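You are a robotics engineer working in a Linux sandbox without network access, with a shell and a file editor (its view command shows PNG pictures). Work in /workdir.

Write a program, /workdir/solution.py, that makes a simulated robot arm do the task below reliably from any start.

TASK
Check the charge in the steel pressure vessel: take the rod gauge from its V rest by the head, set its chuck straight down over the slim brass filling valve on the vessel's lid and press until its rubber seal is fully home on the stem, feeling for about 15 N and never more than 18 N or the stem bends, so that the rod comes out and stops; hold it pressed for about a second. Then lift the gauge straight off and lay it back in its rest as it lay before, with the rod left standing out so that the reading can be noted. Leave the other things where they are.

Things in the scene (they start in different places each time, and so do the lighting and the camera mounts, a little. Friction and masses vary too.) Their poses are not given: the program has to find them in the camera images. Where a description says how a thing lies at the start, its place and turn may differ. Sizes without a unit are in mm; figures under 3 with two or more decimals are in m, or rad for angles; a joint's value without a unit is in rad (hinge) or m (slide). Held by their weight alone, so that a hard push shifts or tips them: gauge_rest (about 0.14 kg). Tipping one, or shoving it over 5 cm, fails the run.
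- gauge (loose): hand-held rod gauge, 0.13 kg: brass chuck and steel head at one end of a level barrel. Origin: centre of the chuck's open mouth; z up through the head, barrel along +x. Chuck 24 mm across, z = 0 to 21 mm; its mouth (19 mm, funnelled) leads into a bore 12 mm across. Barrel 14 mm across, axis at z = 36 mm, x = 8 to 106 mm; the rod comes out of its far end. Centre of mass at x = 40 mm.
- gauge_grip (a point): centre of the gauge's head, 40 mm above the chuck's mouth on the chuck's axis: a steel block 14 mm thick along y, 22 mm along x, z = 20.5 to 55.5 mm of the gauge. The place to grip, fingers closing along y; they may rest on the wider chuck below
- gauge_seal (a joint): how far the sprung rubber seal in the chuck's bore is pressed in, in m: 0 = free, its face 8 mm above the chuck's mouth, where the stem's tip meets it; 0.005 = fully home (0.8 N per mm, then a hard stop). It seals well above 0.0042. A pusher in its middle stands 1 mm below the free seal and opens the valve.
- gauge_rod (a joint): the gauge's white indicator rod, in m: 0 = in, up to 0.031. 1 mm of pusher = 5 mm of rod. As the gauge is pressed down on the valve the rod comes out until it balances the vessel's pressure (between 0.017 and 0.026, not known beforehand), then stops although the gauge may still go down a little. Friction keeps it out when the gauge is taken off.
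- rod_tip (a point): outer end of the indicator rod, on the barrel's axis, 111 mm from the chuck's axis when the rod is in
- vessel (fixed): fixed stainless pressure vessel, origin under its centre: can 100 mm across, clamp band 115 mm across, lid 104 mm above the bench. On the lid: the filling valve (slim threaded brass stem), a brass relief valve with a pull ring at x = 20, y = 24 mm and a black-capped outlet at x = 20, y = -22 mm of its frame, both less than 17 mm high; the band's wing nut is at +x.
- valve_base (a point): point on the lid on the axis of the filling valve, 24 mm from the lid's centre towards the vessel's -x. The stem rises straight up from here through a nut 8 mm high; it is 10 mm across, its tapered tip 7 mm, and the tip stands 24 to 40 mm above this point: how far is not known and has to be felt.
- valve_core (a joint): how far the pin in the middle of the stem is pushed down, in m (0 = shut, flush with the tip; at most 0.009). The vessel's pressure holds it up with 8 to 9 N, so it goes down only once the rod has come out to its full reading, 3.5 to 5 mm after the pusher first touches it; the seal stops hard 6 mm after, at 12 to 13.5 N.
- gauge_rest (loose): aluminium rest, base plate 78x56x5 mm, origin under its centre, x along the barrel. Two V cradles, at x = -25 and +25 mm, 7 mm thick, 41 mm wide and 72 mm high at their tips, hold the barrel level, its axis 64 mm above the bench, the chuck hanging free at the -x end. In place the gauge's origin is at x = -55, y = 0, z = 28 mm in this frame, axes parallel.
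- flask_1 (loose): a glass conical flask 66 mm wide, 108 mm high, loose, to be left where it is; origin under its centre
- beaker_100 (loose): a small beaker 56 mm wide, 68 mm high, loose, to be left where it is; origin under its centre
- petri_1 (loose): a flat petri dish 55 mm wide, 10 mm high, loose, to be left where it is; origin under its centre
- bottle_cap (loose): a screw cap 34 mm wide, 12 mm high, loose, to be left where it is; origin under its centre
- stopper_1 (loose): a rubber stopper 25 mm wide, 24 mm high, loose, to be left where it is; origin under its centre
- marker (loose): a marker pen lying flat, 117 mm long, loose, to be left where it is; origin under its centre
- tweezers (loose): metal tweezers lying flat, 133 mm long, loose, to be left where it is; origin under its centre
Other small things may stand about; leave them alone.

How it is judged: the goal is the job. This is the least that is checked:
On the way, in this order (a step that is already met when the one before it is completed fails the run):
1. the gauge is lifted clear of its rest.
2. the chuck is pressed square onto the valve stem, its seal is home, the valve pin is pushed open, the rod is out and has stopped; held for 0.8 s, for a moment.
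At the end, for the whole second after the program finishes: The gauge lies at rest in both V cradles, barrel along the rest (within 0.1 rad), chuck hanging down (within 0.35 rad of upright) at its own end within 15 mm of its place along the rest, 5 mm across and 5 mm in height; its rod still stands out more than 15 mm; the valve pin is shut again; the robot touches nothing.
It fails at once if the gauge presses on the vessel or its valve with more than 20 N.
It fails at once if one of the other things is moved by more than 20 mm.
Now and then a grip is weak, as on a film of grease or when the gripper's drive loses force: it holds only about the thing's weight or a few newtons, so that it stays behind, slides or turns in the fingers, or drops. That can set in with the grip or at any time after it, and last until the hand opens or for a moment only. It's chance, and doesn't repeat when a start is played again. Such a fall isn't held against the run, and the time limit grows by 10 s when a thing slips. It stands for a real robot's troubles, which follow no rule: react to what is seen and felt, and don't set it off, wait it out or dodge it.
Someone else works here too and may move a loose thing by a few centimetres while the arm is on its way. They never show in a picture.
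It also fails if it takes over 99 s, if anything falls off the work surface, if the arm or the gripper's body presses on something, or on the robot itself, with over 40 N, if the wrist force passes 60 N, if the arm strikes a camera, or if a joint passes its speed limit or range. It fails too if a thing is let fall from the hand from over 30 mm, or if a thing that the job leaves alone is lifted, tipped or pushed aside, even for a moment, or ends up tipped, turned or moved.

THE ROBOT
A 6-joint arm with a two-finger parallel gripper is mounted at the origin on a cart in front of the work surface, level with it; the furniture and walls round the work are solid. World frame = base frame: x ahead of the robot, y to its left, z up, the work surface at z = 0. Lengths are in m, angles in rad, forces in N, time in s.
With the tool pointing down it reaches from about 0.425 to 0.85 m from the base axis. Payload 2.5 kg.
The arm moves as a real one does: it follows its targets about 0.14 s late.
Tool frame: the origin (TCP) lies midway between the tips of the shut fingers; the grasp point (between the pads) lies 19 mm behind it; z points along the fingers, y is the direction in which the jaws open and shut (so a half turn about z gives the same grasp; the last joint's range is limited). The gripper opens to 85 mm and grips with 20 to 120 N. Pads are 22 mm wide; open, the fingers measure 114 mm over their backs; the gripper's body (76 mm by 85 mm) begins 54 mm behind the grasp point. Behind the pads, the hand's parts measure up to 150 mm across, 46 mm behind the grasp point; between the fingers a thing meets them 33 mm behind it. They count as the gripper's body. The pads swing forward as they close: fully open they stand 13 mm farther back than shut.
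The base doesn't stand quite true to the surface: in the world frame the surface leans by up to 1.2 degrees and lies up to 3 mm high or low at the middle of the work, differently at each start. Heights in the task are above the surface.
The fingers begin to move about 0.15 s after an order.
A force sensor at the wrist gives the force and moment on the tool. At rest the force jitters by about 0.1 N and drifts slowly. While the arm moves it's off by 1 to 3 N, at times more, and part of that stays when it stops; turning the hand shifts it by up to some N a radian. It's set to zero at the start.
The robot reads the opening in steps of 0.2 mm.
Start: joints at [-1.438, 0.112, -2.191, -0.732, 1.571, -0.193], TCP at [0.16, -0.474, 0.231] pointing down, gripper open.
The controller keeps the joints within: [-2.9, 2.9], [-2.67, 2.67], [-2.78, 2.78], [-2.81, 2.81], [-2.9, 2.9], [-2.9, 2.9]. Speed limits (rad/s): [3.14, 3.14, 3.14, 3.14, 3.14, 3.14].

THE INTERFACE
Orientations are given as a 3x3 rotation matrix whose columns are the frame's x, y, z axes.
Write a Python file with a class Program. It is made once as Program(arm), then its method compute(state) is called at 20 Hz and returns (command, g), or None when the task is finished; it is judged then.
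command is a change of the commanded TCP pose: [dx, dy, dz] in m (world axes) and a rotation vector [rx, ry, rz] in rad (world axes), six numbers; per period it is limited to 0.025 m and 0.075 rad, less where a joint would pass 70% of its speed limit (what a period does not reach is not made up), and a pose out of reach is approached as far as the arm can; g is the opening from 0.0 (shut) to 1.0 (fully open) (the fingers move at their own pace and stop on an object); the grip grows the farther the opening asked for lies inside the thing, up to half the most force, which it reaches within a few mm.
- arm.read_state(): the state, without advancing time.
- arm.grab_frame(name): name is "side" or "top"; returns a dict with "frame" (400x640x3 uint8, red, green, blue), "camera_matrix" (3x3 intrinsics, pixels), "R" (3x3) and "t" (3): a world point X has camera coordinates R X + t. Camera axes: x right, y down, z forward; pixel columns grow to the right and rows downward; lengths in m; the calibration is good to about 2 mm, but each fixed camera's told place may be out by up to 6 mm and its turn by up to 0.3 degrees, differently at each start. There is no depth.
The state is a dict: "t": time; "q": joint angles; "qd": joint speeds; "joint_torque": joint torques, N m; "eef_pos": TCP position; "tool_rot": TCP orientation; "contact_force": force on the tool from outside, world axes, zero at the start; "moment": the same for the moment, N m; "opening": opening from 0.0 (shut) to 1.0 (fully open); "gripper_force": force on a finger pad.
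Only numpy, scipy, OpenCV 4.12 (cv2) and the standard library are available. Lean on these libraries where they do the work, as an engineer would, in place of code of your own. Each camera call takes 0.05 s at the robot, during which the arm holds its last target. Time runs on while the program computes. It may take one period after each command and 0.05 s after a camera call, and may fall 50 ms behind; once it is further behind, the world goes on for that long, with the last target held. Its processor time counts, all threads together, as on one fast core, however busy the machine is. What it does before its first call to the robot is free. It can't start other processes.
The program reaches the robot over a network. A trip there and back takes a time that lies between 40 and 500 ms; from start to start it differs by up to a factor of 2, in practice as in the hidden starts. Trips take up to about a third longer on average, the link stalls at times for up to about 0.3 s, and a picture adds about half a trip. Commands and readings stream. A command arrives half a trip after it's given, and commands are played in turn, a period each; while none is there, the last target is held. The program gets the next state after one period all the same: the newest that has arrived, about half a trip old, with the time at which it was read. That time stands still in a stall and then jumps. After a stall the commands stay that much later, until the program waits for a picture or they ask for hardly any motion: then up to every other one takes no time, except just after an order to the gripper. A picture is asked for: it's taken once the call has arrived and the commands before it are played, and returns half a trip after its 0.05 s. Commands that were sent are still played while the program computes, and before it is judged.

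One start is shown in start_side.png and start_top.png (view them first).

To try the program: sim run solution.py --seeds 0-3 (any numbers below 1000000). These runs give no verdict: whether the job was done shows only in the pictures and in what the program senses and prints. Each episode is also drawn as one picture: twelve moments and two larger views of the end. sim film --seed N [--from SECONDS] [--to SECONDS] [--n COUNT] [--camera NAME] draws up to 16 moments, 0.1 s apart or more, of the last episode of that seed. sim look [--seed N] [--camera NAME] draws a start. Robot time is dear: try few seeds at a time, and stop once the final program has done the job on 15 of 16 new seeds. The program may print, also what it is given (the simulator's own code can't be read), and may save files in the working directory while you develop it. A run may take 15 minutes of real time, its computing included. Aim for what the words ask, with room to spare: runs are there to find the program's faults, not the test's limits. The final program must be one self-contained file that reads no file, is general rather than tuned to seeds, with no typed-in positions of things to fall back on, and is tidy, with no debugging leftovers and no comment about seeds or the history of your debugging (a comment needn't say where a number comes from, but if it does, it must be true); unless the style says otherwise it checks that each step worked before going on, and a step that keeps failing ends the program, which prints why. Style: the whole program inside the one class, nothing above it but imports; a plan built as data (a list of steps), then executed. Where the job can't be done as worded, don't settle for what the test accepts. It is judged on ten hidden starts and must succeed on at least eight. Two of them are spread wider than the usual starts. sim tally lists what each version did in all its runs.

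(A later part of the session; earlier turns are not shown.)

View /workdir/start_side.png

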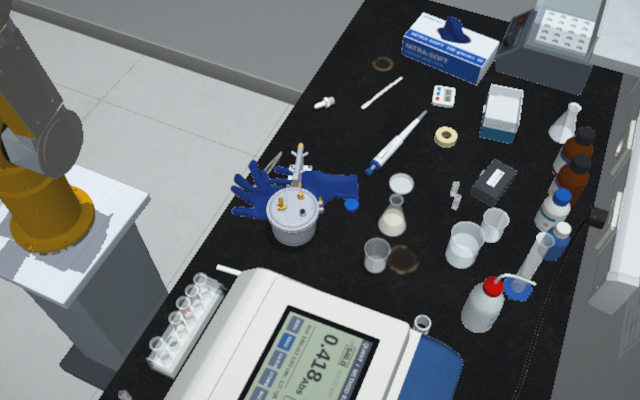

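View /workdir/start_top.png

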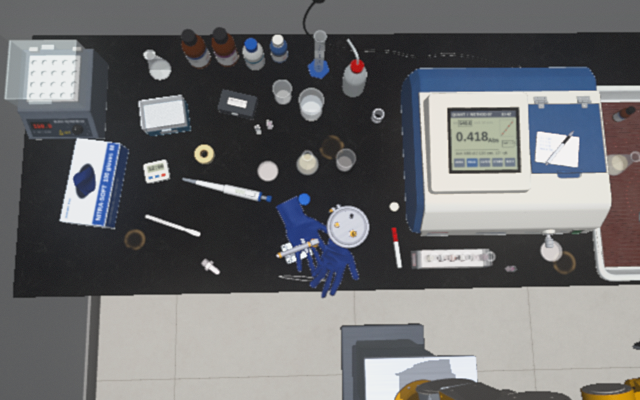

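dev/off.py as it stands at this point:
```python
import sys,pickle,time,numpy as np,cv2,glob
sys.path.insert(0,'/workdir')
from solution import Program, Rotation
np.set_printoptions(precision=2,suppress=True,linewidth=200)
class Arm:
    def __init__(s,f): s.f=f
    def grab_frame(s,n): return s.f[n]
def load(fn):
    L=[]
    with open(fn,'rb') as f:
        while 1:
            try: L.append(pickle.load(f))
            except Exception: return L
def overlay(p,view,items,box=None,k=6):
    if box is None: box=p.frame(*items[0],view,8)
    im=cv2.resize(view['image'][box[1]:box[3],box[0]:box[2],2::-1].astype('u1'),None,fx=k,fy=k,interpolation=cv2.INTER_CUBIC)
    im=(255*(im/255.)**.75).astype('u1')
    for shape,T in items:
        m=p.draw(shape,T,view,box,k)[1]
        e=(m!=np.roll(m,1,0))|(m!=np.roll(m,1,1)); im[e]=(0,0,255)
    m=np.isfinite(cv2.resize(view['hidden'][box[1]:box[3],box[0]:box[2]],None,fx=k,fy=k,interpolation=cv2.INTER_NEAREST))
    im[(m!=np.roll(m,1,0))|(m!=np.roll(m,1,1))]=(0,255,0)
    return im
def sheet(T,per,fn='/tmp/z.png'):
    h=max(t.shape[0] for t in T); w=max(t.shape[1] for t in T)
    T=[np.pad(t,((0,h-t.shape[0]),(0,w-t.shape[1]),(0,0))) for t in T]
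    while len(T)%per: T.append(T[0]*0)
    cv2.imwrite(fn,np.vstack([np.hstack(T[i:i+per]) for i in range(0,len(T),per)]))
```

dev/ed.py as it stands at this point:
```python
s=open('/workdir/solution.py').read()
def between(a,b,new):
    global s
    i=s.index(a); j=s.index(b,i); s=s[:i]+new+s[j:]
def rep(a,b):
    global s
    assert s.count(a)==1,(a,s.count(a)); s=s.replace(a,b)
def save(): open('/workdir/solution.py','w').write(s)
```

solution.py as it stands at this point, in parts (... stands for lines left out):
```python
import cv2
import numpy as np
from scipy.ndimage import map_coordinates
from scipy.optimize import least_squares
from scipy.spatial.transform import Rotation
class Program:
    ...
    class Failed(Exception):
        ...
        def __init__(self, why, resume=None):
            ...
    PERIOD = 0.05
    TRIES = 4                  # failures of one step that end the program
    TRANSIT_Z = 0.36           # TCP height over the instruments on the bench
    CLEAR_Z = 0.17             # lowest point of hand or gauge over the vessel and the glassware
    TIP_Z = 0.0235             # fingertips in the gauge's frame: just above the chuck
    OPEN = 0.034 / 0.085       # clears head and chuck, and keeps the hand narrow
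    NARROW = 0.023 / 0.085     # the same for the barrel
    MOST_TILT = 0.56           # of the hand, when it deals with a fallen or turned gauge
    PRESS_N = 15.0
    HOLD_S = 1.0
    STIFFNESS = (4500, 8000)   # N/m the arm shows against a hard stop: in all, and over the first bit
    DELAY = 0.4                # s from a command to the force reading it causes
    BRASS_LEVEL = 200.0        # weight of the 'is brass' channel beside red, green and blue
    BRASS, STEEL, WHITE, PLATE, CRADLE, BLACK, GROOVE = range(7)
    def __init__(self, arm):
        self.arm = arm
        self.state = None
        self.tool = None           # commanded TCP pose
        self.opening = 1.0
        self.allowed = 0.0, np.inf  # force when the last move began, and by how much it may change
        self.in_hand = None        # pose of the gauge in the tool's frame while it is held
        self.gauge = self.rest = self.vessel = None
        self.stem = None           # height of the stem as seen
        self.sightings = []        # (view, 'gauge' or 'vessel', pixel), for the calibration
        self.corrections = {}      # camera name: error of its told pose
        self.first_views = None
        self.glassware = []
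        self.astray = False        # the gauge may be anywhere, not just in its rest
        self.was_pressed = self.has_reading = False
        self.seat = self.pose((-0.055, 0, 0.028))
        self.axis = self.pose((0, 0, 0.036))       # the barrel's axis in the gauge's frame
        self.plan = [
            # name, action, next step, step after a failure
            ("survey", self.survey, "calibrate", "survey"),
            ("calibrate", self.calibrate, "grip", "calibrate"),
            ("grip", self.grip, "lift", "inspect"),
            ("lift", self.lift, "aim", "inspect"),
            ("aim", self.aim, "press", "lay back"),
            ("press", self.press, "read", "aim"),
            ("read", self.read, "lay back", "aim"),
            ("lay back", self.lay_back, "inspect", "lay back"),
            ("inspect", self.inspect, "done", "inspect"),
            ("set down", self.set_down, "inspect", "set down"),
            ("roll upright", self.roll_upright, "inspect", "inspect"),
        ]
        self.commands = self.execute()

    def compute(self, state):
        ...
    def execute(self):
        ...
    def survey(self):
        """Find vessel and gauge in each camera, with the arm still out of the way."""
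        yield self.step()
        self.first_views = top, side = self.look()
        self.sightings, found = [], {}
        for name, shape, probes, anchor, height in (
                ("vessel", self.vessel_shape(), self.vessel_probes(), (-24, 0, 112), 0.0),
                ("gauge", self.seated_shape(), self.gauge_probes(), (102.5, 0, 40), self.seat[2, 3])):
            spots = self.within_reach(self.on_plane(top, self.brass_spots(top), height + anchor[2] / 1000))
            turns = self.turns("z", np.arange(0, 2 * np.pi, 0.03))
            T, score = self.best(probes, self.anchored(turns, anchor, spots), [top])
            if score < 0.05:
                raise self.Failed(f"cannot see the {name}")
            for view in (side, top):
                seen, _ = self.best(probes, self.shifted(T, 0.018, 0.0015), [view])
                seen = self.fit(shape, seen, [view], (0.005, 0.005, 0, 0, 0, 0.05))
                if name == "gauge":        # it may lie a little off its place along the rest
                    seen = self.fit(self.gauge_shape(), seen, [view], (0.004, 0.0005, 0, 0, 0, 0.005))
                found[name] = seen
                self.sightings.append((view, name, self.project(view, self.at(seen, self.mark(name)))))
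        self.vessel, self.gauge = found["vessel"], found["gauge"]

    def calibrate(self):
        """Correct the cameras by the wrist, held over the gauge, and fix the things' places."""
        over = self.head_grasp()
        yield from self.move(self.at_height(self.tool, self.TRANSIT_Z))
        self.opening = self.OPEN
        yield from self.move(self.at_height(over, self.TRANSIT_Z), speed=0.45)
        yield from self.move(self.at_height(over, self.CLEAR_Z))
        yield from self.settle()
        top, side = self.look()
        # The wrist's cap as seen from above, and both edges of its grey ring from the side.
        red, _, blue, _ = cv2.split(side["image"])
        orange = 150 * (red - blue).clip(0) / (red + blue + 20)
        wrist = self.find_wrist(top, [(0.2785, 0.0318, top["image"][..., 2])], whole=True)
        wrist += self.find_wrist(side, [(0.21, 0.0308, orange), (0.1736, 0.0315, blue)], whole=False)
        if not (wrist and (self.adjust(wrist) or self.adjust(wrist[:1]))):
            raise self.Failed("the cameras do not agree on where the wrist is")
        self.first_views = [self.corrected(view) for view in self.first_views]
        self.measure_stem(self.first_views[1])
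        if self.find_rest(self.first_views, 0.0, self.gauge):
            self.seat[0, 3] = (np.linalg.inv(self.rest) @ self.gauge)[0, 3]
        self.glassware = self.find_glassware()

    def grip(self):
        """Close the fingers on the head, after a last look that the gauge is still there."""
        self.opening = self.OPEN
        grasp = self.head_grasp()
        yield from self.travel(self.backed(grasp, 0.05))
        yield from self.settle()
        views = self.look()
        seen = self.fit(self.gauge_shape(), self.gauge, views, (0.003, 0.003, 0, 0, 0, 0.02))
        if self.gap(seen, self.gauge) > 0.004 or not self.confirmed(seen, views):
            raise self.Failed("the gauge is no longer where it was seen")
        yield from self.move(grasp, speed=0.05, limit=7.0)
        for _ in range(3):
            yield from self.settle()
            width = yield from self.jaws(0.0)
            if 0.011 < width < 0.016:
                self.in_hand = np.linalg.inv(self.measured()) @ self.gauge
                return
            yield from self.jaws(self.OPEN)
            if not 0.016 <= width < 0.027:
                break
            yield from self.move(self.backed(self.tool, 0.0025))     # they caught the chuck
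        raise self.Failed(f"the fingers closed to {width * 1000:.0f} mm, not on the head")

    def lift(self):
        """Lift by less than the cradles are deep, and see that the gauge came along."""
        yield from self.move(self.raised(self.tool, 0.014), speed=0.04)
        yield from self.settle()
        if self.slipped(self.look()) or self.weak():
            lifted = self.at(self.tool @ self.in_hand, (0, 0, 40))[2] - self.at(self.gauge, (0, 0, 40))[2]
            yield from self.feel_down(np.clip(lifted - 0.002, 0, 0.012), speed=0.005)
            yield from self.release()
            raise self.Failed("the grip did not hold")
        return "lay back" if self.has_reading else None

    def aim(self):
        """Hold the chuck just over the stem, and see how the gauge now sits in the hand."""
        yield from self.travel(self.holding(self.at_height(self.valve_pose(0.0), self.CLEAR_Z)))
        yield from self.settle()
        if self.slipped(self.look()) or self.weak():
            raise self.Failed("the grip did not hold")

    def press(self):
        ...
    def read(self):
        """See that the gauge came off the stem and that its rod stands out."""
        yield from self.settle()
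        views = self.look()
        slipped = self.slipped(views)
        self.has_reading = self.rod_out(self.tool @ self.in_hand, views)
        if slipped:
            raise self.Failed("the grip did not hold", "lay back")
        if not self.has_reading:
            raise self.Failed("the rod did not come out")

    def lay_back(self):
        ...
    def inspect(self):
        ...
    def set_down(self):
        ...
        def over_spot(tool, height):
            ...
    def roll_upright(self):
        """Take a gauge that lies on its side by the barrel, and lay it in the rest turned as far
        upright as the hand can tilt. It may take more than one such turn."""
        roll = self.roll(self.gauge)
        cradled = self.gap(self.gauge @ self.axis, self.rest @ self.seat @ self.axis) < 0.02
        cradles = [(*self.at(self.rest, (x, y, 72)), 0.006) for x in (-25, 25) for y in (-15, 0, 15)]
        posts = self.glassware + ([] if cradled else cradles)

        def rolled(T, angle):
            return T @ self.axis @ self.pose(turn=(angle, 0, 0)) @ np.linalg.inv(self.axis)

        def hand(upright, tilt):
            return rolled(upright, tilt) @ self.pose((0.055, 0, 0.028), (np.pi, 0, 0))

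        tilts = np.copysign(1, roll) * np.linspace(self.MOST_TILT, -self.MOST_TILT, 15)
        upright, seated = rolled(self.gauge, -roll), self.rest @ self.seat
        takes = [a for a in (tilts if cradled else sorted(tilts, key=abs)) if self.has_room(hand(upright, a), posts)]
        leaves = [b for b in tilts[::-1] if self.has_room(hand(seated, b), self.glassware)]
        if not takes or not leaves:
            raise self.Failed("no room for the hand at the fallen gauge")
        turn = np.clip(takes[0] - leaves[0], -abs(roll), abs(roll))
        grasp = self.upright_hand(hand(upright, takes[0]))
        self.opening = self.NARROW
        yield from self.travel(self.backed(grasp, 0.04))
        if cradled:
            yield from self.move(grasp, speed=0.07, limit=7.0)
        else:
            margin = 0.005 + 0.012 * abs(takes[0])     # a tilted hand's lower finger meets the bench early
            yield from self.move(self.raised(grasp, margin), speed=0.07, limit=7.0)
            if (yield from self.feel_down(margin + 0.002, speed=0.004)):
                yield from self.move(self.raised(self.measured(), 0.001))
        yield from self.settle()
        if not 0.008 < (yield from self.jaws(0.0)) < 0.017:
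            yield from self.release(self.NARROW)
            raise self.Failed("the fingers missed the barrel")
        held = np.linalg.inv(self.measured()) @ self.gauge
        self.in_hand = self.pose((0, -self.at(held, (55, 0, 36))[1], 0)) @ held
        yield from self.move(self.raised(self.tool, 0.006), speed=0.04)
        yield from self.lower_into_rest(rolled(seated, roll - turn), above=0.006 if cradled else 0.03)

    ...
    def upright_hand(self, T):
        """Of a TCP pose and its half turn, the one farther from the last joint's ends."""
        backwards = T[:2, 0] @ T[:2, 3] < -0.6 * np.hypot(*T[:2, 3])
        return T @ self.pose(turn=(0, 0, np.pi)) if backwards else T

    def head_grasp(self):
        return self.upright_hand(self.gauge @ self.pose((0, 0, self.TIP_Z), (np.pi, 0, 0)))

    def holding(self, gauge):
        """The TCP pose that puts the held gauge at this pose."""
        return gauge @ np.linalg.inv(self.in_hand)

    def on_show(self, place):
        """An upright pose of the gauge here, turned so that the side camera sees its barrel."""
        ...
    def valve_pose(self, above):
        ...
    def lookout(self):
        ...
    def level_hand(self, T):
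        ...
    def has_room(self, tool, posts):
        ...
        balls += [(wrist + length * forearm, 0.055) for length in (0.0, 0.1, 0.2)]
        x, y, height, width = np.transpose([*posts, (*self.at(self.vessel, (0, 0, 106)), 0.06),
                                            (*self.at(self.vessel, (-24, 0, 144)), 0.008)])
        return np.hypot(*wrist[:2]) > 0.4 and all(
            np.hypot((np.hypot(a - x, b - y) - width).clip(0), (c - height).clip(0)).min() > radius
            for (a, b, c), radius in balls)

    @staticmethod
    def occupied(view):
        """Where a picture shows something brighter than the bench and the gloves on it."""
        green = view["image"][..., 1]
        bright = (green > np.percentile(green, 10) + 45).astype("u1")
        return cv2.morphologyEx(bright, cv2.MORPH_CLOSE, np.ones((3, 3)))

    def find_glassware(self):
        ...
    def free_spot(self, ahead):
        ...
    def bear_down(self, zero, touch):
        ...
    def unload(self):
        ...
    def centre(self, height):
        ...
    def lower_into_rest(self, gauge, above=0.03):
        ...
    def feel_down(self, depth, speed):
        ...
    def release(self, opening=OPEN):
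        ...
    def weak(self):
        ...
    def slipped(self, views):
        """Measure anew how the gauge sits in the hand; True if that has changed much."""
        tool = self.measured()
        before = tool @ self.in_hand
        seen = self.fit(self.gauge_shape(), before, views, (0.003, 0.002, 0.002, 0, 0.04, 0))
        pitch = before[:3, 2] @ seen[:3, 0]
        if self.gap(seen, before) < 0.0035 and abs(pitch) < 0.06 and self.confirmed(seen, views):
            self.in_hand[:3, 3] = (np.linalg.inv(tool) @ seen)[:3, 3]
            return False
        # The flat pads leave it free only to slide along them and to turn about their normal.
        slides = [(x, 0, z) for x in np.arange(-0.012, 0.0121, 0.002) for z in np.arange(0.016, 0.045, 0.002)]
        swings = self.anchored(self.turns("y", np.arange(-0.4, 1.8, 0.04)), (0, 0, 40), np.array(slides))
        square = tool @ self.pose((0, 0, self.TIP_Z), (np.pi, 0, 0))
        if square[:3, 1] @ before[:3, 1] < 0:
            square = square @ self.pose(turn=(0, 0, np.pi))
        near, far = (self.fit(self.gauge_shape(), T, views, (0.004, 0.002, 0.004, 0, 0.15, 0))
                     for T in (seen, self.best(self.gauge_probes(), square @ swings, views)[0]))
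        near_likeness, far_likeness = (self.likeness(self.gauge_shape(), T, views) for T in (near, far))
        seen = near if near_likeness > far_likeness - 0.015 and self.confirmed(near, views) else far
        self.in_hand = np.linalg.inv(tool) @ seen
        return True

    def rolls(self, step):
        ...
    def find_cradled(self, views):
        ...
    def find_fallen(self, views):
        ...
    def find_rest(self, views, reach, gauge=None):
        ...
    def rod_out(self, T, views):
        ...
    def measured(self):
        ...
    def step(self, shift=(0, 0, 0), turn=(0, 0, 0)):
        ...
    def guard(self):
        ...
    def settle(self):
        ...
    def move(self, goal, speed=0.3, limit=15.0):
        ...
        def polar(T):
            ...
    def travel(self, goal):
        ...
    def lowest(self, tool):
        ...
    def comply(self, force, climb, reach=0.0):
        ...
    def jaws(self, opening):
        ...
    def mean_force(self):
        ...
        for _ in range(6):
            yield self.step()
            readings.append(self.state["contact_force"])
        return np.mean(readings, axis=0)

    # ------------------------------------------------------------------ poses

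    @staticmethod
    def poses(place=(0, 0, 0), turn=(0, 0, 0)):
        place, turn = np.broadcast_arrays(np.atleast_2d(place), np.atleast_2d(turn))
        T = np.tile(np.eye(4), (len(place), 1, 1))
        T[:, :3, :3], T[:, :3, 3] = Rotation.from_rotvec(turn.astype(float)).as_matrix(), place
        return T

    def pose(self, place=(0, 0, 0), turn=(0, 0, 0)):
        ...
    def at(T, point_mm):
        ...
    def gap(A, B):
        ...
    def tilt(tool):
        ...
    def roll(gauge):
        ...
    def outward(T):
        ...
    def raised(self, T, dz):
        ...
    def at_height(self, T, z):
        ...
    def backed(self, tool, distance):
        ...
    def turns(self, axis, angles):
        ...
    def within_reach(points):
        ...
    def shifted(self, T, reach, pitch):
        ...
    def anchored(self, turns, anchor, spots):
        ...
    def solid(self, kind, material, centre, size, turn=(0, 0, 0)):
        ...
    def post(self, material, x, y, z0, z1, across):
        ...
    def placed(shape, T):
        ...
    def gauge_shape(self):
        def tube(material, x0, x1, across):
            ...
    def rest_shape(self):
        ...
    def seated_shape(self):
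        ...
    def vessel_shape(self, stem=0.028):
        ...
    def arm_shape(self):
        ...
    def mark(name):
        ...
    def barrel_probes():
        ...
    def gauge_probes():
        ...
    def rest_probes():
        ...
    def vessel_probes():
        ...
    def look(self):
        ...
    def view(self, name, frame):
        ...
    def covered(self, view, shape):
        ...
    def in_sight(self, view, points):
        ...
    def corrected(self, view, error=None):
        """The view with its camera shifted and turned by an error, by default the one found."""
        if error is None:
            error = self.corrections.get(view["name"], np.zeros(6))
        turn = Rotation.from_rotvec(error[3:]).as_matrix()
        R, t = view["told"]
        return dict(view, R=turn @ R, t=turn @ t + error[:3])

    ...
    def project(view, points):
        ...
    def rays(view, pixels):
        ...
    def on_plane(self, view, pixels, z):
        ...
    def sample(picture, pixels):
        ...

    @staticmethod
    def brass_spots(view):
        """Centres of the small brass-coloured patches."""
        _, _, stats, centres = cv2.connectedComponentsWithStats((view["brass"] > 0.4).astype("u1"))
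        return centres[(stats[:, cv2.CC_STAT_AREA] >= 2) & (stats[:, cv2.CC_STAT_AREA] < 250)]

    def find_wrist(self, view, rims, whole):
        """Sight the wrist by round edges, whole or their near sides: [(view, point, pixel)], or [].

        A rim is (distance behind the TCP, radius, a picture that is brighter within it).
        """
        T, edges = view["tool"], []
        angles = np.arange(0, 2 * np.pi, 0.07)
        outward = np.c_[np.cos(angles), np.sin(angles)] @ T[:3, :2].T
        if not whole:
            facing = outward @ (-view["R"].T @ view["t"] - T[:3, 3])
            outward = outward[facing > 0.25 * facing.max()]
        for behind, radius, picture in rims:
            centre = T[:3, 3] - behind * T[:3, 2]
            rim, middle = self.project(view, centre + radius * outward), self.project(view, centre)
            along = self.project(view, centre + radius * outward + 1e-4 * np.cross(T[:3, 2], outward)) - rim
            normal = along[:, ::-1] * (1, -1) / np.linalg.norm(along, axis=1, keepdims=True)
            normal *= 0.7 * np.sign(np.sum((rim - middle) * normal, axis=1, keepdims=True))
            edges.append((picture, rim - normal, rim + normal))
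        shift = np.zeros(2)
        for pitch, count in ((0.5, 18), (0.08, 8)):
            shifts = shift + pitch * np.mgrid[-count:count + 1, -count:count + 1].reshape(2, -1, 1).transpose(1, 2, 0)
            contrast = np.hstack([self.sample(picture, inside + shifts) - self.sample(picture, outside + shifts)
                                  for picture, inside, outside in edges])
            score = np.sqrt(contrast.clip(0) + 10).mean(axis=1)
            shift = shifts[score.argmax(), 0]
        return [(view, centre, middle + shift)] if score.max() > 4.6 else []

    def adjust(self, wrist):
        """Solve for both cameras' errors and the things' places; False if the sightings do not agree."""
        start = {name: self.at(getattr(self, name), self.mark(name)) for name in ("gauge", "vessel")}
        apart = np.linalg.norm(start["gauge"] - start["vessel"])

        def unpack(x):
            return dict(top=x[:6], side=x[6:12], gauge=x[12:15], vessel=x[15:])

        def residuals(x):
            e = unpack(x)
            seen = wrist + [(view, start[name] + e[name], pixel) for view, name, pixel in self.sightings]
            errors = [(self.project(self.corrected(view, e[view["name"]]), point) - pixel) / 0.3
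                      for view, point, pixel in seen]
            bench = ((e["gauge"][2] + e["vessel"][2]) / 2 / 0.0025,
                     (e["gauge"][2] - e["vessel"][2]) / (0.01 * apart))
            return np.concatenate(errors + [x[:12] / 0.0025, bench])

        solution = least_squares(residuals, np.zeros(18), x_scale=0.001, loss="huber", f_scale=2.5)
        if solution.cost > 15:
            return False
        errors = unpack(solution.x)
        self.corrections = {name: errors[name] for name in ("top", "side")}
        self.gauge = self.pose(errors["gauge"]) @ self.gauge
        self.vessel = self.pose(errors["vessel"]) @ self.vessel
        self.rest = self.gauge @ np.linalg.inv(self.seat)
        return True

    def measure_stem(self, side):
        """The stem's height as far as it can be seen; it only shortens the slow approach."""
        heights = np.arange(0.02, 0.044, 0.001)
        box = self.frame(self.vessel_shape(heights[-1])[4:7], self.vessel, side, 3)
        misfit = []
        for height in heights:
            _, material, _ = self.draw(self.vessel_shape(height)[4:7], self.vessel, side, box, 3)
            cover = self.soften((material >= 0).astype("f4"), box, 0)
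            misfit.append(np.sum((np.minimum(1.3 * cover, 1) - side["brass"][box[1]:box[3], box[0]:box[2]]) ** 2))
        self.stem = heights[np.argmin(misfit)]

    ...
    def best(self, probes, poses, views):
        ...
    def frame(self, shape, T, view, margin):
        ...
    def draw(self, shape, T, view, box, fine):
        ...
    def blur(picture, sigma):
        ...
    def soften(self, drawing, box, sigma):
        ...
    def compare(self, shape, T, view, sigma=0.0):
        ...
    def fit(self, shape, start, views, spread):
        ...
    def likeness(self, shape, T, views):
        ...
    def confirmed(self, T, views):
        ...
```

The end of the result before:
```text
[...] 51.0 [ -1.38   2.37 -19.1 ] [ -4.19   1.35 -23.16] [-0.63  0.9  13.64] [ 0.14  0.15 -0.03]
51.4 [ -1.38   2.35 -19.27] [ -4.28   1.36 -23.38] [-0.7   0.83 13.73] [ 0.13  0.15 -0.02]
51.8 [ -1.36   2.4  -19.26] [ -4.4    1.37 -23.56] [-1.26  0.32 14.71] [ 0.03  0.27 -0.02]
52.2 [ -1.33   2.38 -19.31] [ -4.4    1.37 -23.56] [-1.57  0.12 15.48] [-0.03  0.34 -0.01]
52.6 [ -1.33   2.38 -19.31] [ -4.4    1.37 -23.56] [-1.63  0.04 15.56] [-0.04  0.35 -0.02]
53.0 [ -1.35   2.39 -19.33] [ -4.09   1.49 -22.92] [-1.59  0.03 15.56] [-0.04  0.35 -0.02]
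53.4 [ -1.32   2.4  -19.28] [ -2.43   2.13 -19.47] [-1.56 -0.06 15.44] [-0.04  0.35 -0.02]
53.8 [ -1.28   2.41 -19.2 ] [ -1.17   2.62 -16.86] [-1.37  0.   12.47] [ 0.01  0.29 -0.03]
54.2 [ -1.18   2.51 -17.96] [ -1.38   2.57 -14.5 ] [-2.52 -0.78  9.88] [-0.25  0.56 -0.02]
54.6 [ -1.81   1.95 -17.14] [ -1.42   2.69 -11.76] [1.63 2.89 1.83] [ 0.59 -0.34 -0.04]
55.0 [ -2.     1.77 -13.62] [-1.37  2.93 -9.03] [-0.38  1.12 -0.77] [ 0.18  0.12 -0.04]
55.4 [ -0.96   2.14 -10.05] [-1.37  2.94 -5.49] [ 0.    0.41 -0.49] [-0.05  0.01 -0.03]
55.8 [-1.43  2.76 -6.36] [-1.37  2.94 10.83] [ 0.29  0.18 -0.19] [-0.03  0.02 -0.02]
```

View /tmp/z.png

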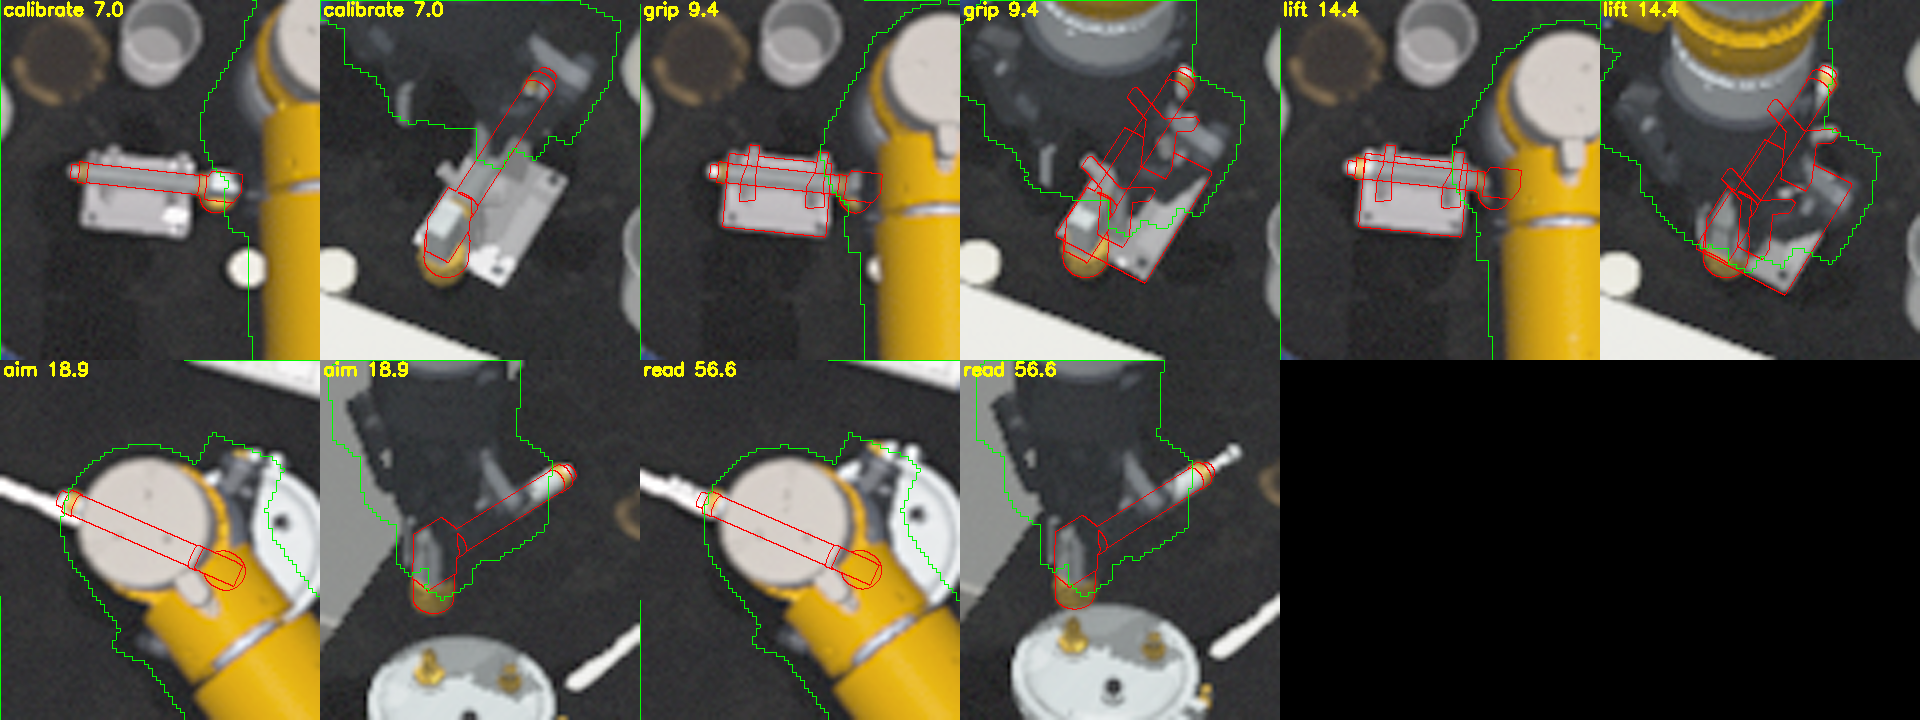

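```bash
cd /workdir/dev && cat > t16.py <<'EOF'
from off import *
import copy
def wr(p,top,side):
    red,_,blue,_=cv2.split(side['image']); orange=150*(red-blue).clip(0)/(red+blue+20)
    return p.find_wrist(top,[(.2785,.0318,top['image'][...,2])],True)+p.find_wrist(side,[(.21,.0308,orange),(.1736,.0315,blue)],False)
def at(p,C):
    p.arm=Arm({c[2]:c[3] for c in C[:2]}); p.state=C[0][4]; return p.look()
E=[]
for fn in sorted(glob.glob('runs/[abcdekm]_*.pkl')):
    L=load(fn); P=[x for x in L if x[0]=='pic']
    S=[x for x in L if x[0]=='st' and x[1]=='press']
    if not S: continue
    i0=[i for i,x in enumerate(L) if x[0]=='st' and x[1]=='press'][0]
    B=L[:i0]
    if sum(x[0]=='pic' and x[1]=='lift' for x in B)>2: continue
    A=[x for x in B if x[0]=='pic' and x[1]=='aim'][-2:]
    if not A: continue
    p=Program(None); p.arm=Arm({c[2]:c[3] for c in P[:2]}); p.state=P[0][4]; p.tool=p.measured(); list(p.survey())
    w=wr(p,*at(p,[x for x in P if x[1]=='calibrate'])); p.adjust(w)
    p.state=[x for x in B if x[0]=='st' and x[1]=='grip'][-1][2]; Tg=p.measured()
    z=np.array([x[2]['eef_pos'][2] for x in S]); p.state=S[z.argmin()][2]; Th=p.measured()
    def err(h): return ((Th@h)[:2,3]-p.at(p.vessel,(-24,0,135))[:2])*1000
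    def flat(h): return p.pose((0,-p.at(h,(0,0,40))[1],0))@h
    def fitted(h,sp=(0.003,0.002,0.002,0,0.04,0)):
        v=at(p,A); t=p.measured(); s=p.fit(p.gauge_shape(),t@h,v,sp); h=h.copy(); h[:3,3]=(np.linalg.inv(t)@s)[:3,3]; return h
    h=np.linalg.inv(Tg)@p.gauge
    r=[err(fitted(h)),err(flat(h))]
    w2=wr(p,*at(p,A)); ok=p.adjust(w+w2)
    h=np.linalg.inv(Tg)@p.gauge
    r+=[err(flat(h)),err(fitted(flat(h))),err(fitted(flat(h),(0.002,0.0005,0.001,0,0.04,0)))]
    print(fn[5:9],len(w2),ok,'%.2f'%p.gap(p.gauge,p.vessel),*r); E.append(r)
E=np.array(E); print('mean',E.mean(0)); n=np.linalg.norm(E,axis=2); print('rms',np.sqrt((n**2).mean(0)),'max',n.max(0)); print('sd',np.sqrt(E.var(0).sum(1)))
EOF
OMP_NUM_THREADS=1 python3 t16.py
```

```text
a_38 2 True 0.14 [0.03 0.53] [0.15 0.13] [0.   0.17] [-0.05  0.53] [-0.05  0.56]
b_26 2 True 0.27 [-0.06 -0.  ] [0.03 0.01] [ 0.42 -0.52] [ 0.06 -0.31] [ 0.16 -0.24]
b_37 2 True 0.25 [-0.33 -0.67] [-0.47 -0.57] [-0.39 -0.53] [-0.44 -0.29] [-0.36 -0.35]
b_69 2 True 0.17 [0.69 0.11] [0.98 0.43] [ 0.85 -0.06] [ 0.69 -0.36] [ 0.68 -0.42]
b_f6 2 True 0.22 [ 0.5 -0.2] [0.84 2.61] [1.65 2.28] [ 0.61 -0.46] [ 0.66 -0.32]
c_1b 2 True 0.15 [ 0.27 -0.26] [ 0.42 -0.99] [-0.41 -1.29] [ 0.45 -0.57] [ 0.37 -0.5 ]
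c_2a 2 True 0.26 [-0.13 -0.08] [0.09 0.98] [1.27 1.01] [ 0.44 -0.55] [ 0.33 -0.69]
c_3e 2 True 0.28 [0.58 0.37] [0.53 0.78] [0.08 0.38] [0.59 0.25] [0.43 0.11]
c_9f 2 True 0.12 [ 0.23 -0.08] [0.78 0.67] [1.05 0.4 ] [ 0.29 -0.36] [ 0.49 -0.12]
c_a2 2 True 0.12 [0.12 0.2 ] [-0.07  0.45] [0.5  0.22] [0.21 0.18] [0.26 0.2 ]
c_fe 2 True 0.21 [ 0.59 -0.  ] [-0.43 -0.68] [-0.2  -0.96] [ 0.47 -0.21] [ 0.38 -0.26]
d_9f 2 True 0.12 [ 0.42 -0.13] [0.91 0.55] [1.16 0.26] [ 0.49 -0.43] [ 0.65 -0.24]
k_43 2 True 0.10 [0.21 0.28] [0.26 0.29] [0.91 0.05] [0.43 0.29] [0.55 0.07]
m_09 2 True 0.42 [-1.82  2.74] [-0.98  1.82] [-1.03  0.74] [-1.26  1.63] [-0.99  0.84]
mean [[ 0.09  0.2 ]
 [ 0.22  0.46]
 [ 0.42  0.15]
 [ 0.21 -0.05]
 [ 0.25 -0.1 ]]
rms [0.99 1.19 1.21 0.79 0.66] max [3.28 2.74 2.81 2.05 1.3 ]
sd [0.97 1.07 1.13 0.76 0.6 ]
```

```bash
cd /workdir/dev && cat > /tmp/e5.py <<'EOF'
from ed import *
between('''        top, side = self.look()
        # The wrist's cap''','''        self.first_views = [self.corrected''','''        if not self.sight_wrist(self.look()):
            raise self.Failed("the cameras do not agree on where the wrist is")
''')
rep('''    def find_wrist(self, view, rims, whole):''','''    def sight_wrist(self, views):
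        """Correct the cameras by the wrist: its cap from above, the edges of its grey ring from the side."""
        top, side = views
        red, _, blue, _ = cv2.split(side["image"])
        orange = 150 * (red - blue).clip(0) / (red + blue + 20)
        wrist = self.find_wrist(top, [(0.2785, 0.0318, top["image"][..., 2])], whole=True)
        wrist += self.find_wrist(side, [(0.21, 0.0308, orange), (0.1736, 0.0315, blue)], whole=False)
        return bool(wrist) and (self.adjust(wrist) or self.adjust(wrist[:1]))

    def find_wrist(self, view, rims, whole):''')
between('    def adjust(self','    def measure_stem','''    def adjust(self, wrist):
        """Solve for both cameras' errors and the things' places, with these sightings of the wrist
        added to the earlier ones. False, and nothing changes, if they do not agree."""
        apart = np.linalg.norm(self.marks["gauge"] - self.marks["vessel"])

        def unpack(x):
            return dict(top=x[:6], side=x[6:12], gauge=x[12:15], vessel=x[15:])

        def residuals(x):
            e = unpack(x)
            things = [(view, self.marks[name] + e[name], pixel) for view, name, pixel in self.sightings]
            errors = [(self.project(self.corrected(view, e[view["name"]]), point) - pixel) / 0.3
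                      for view, point, pixel in self.wrists + wrist + things]
            bench = ((e["gauge"][2] + e["vessel"][2]) / 2 / 0.0025,
                     (e["gauge"][2] - e["vessel"][2]) / (0.01 * apart))
            return np.concatenate(errors + [x[:12] / 0.0025, bench])

        solution = least_squares(residuals, np.zeros(18), x_scale=0.001, loss="huber", f_scale=2.5)
        if solution.cost > 15:
            return False
        by_gauge, by_vessel = (self.pose(unpack(solution.x)[name] - self.corrections[name])
                               for name in ("gauge", "vessel"))
        self.gauge, self.rest, self.vessel = by_gauge @ self.gauge, by_gauge @ self.rest, by_vessel @ self.vessel
        self.corrections, self.wrists = unpack(solution.x), self.wrists + wrist
        return True

''')
rep('''        self.sightings = []        # (view, 'gauge' or 'vessel', pixel), for the calibration
        self.corrections = {}      # camera name: error of its told pose
''','''        self.marks = {}            # 'gauge' and 'vessel': a point of each, as first seen
        self.sightings = []        # of the marks: (view, name, pixel)
        self.wrists = []           # sightings of the wrist: (view, point, pixel)
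        # Errors found in the cameras' told poses and in the marks.
        self.corrections = dict(top=np.zeros(6), side=np.zeros(6), gauge=np.zeros(3), vessel=np.zeros(3))
''')
rep('''            error = self.corrections.get(view["name"], np.zeros(6))''','''            error = self.corrections[view["name"]]''')
rep('''        for name, shape, probes, anchor, height in (
                ("vessel", self.vessel_shape(), self.vessel_probes(), (-24, 0, 112), 0.0),
                ("gauge", self.seated_shape(), self.gauge_probes(), (102.5, 0, 40), self.seat[2, 3])):
''','''        # The search starts from a brass anchor; the mark is the point that the outline fixes best.
        for name, shape, probes, anchor, mark, height in (
                ("vessel", self.vessel_shape(), self.vessel_probes(), (-24, 0, 112), (0, 0, 102), 0.0),
                ("gauge", self.seated_shape(), self.gauge_probes(), (102.5, 0, 40), (45, 0, 36), self.seat[2, 3])):
''')
rep('''                found[name] = seen
                self.sightings.append((view, name, self.project(view, self.at(seen, self.mark(name)))))
        self.vessel, self.gauge = found["vessel"], found["gauge"]
''','''                found[name], self.marks[name] = seen, self.at(seen, mark)
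                self.sightings.append((view, name, self.project(view, self.marks[name])))
        self.vessel, self.gauge = found["vessel"], found["gauge"]
        self.rest = self.gauge @ np.linalg.inv(self.seat)
''')
between('''    @staticmethod
    def mark(name):''','''    @staticmethod
    def barrel_probes''','')
rep('''                self.in_hand = np.linalg.inv(self.measured()) @ self.gauge
                return
''','''                self.take_hold((0, 0, 40))
                return
''')
rep('''        held = np.linalg.inv(self.measured()) @ self.gauge
        self.in_hand = self.pose((0, -self.at(held, (55, 0, 36))[1], 0)) @ held
''','''        self.take_hold((55, 0, 36))
''')
rep('''    def holding(self, gauge):''','''    def take_hold(self, point):
        """Note how the gauge sits in the hand; the fingers have centred this point of it."""
        held = np.linalg.inv(self.measured()) @ self.gauge
        self.in_hand = self.pose((0, -self.at(held, point)[1], 0)) @ held

    def holding(self, gauge):''')
rep('''        """Hold the chuck just over the stem, and see how the gauge now sits in the hand."""''','''        """Hold the chuck over the stem, correct the cameras there, and see how the gauge sits in the hand."""''')
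rep('''        if self.slipped(self.look()) or self.weak():
            raise self.Failed("the grip did not hold")

    def press''','''        views = self.look()
        if len(self.wrists) < 3 and self.sight_wrist(views):
            views = [self.covered(self.corrected(view), self.arm_shape()) for view in views]
        if self.slipped(views) or self.weak():
            raise self.Failed("the grip did not hold")

    def press''')
rep("(0.003, 0.002, 0.002, 0, 0.04, 0)","(0.002, 0.0005, 0.001, 0, 0.04, 0)")
save()
EOF
PYTHONPATH=. python3 /tmp/e5.py
cat > t17.py <<'EOF'
from off import *
import sol_debug, io, contextlib
for fn in sorted(glob.glob('runs/[d-m]_*.pkl')):
    P=[x for x in load(fn) if x[0]=='pic']
    for a,b in zip(P[::2],P[1::2]):
        d=a[5]
        if d['in_hand'] is None: continue
        out=[]
        for C in (sol_debug.Program,Program):
            p=C(Arm({a[2]:a[3],b[2]:b[3]})); p.state=a[4]
            for k,v in d.items(): setattr(p,k,v.copy() if hasattr(v,'copy') else v)
            with contextlib.redirect_stdout(io.StringIO()):
                v=p.look(); h=p.in_hand.copy(); t=p.measured(); r=p.slipped(v)
            D=np.linalg.inv(h@p.axis)@p.in_hand@p.axis
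            out+=[r,(D[:3,3]*1000).round(1),round(D[2,0],2)]
        print(fn[5:9],a[1],*out,'gain %.3f'%(p.likeness(p.gauge_shape(),t@p.in_hand,v)-p.likeness(p.gauge_shape(),t@h,v)))
EOF
OMP_NUM_THREADS=1 python3 t17.py
```

```text
d_9f lift False [-0.1 -0.4  0.4] -0.0 False [ 0.2 -0.2  0.1] -0.0 gain 0.001
d_9f aim False [-0.1  0.8  1. ] -0.0 False [0.1 0.6 0.4] -0.0 gain 0.011
d_9f read False [0.1 0.1 0.7] -0.0 False [0.3 0.1 0.2] -0.0 gain 0.006
d_9f lay back False [-0.4 -0.7  0.3] -0.0 False [-0.1 -0.4  0.1] -0.0 gain 0.006
d_a2 lift False [ 0.6 -0.3  0.7] 0.0 False [ 0.8 -0.2  0.3] 0.0 gain 0.007
d_a2 aim True [-2.1 -0.  -1.2] -0.16 True [-2.  -0.3 -0.8] -0.18 gain 0.284
d_a2 lay back False [0.2 0.  0. ] -0.0 False [0.3 0.  0. ] -0.0 gain 0.005
d_a2 lift False [ 0.6 -0.3 -0. ] -0.0 False [ 0.6 -0.2 -0. ] -0.0 gain 0.003
d_a2 aim False [-1.  -0.   0.1] -0.0 False [-0.9 -0.   0. ] -0.0 gain 0.006
d_a2 read False [ 0.4 -0.   0.2] -0.0 False [ 0.4 -0.   0.1] -0.0 gain 0.003
d_a2 lay back False [ 0.3  0.2 -1. ] -0.0 False [ 0.1  0.1 -0.3] -0.0 gain -0.003
d_fe lift True [-1.4 -0.4 -2.3] -0.12 True [-1.4 -0.4 -2.1] -0.12 gain 0.155
d_fe lift False [ 1.  -0.2 -0.9] -0.0 False [ 0.8 -0.1 -0.3] -0.0 gain 0.010
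d_fe aim False [ 0.  -0.6  0.2] -0.0 False [ 0.1 -0.5  0.1] -0.0 gain 0.005
d_fe read False [0.3 0.2 0.2] -0.0 False [0.3 0.2 0.1] -0.0 gain 0.002
d_fe lay back False [-0.2  0.6 -0.7] -0.0 False [-0.5  0.4 -0.3] -0.0 gain 0.008
e_18 lift False [2.  0.2 0.7] 0.0 False [2.1 0.2 0.3] 0.0 gain 0.045
e_5b lift False [ 0.  -0.5 -0. ] -0.0 False [ 0.3 -0.3  0.1] -0.0 gain 0.020
e_5b lift False [ 0.2  0.  -0.5] 0.0 False [ 0.1  0.  -0.1] 0.0 gain 0.006
e_5b aim False [0.7 0.5 0.2] 0.0 False [0.8 0.4 0.1] 0.0 gain 0.039
e_5b read False [-0.6  0.1  0.2] 0.0 False [-0.4  0.1  0.1] 0.0 gain 0.004
e_5b lay back False [ 0.  -0.2 -0.6] 0.0 False [-0.  -0.2 -0.2] 0.0 gain 0.002
f_18 lift False [1.9 0.  0.7] 0.0 False [2.1 0.1 0.2] 0.0 gain 0.038
f_18 aim True [-5.7  0.6  2.7] 0.42 True [-5.7  0.6  2.7] 0.42 gain 0.576
f_18 lift False [0.  0.3 0.3] -0.0 False [-0.   0.1  0.3] -0.0 gain 0.001
f_18 aim False [ 0.5 -0.8 -0.8] -0.0 False [ 0.3 -0.7 -0.4] -0.0 gain 0.043
f_18 read False [ 0.4 -0.4 -0.2] -0.0 False [ 0.3 -0.3 -0.1] -0.0 gain 0.011
f_18 lay back False [ 0.4  0.7 -0.4] -0.0 False [ 0.3  0.6 -0.1] -0.0 gain -0.001
g_18 lift True [ 0.8  0.2 -8.6] -0.03 True [ 0.8  0.2 -8. ] -0.03 gain 0.243
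g_18 lift False [0.1 0.2 0.2] -0.0 False [0.2 0.2 0.1] -0.0 gain 0.002
g_18 aim True [-4.7  0.3  2.9] 0.42 True [-4.7  0.3  2.9] 0.42 gain 0.495
g_18 lift False [0.6 0.6 0.1] -0.0 False [0.5 0.3 0.3] -0.0 gain 0.014
g_18 aim False [ 0.1 -1.2 -0.7] -0.0 False [-0.  -1.  -0.5] -0.0 gain 0.054
g_18 read False [ 0.2 -0.4 -0.1] -0.0 False [ 0.1 -0.3 -0.1] -0.0 gain 0.011
g_18 lay back False [ 0.5  0.7 -0.4] -0.0 False [ 0.4  0.6 -0.2] -0.0 gain 0.005
h_95 lift False [ 3.1  0.5 -0.3] 0.0 False [ 3.   0.4 -0.1] 0.0 gain 0.086
i_95 lift False [ 0.9  0.5 -0.5] -0.0 False [ 0.7  0.4 -0.1] -0.0 gain 0.010
i_95 lift False [ 0.5  0.5 -0.4] 0.0 False [ 0.4  0.3 -0.1] 0.0 gain 0.005
i_95 aim False [ 0.6 -0.5  0.6] 0.0 False [ 0.7 -0.1  0.2] 0.0 gain 0.005
i_95 read False [-0.2 -0.6  0.5] 0.0 False [-0.1 -0.2  0.1] 0.0 gain 0.002
i_95 lay back False [-1.   0.5 -0.1] 0.0 False [-1.   0.4 -0. ] 0.0 gain 0.012
j_2a aim True [-7.4 -1.8 -9.5] -0.68 True [-7.4 -1.8 -9.5] -0.68 gain 0.247
j_2a set down True [-2.   1.9 -1.1] -0.06 True [-2.   2.  -1.1] -0.06 gain 0.148
j_2a lift False [-0.  -0.7 -0.3] 0.0 False [-0.  -0.4 -0.3] 0.0 gain 0.015
j_2a aim False [ 1.4  0.1 -1. ] 0.0 False [ 1.2  0.1 -0.4] 0.0 gain 0.015
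j_2a read False [-0.5  0.3  1. ] 0.0 False [-0.3  0.3  0.4] 0.0 gain 0.009
j_2a lay back False [-1.2  0.3  0.2] 0.0 False [-1.1  0.2  0.1] 0.0 gain 0.017
k_43 lift False [-0.1 -0.   0.3] -0.0 False [ 0.  -0.   0.1] -0.0 gain 0.002
k_43 aim False [-0.4 -0.  -0.7] -0.0 False [-0.6 -0.  -0.3] -0.0 gain 0.008
k_43 read False [-0.4  0.   1.5] -0.0 False [0.  0.1 0.6] -0.0 gain 0.003
k_43 lay back False [ 0.4  0.1 -1.4] -0.0 False [ 0.1 -0.  -0.8] -0.0 gain 0.009
k_43 lay back False [ 0.1 -0.3 -0.1] -0.0 False [ 0.1 -0.1 -0. ] -0.0 gain -0.002
m_09 lift False [ 0.4 -0.7  0.3] -0.0 False [ 0.6 -0.4  0.1] -0.0 gain 0.013
m_09 aim False [ 0.1  1.6 -1.2] -0.0 False [-0.6  0.2 -0.1] -0.0 gain 0.016
m_09 read True [ 3.9  2.3 -4.8] 0.01 False [ 1.1  0.  -0.6] -0.0 gain -0.010
```

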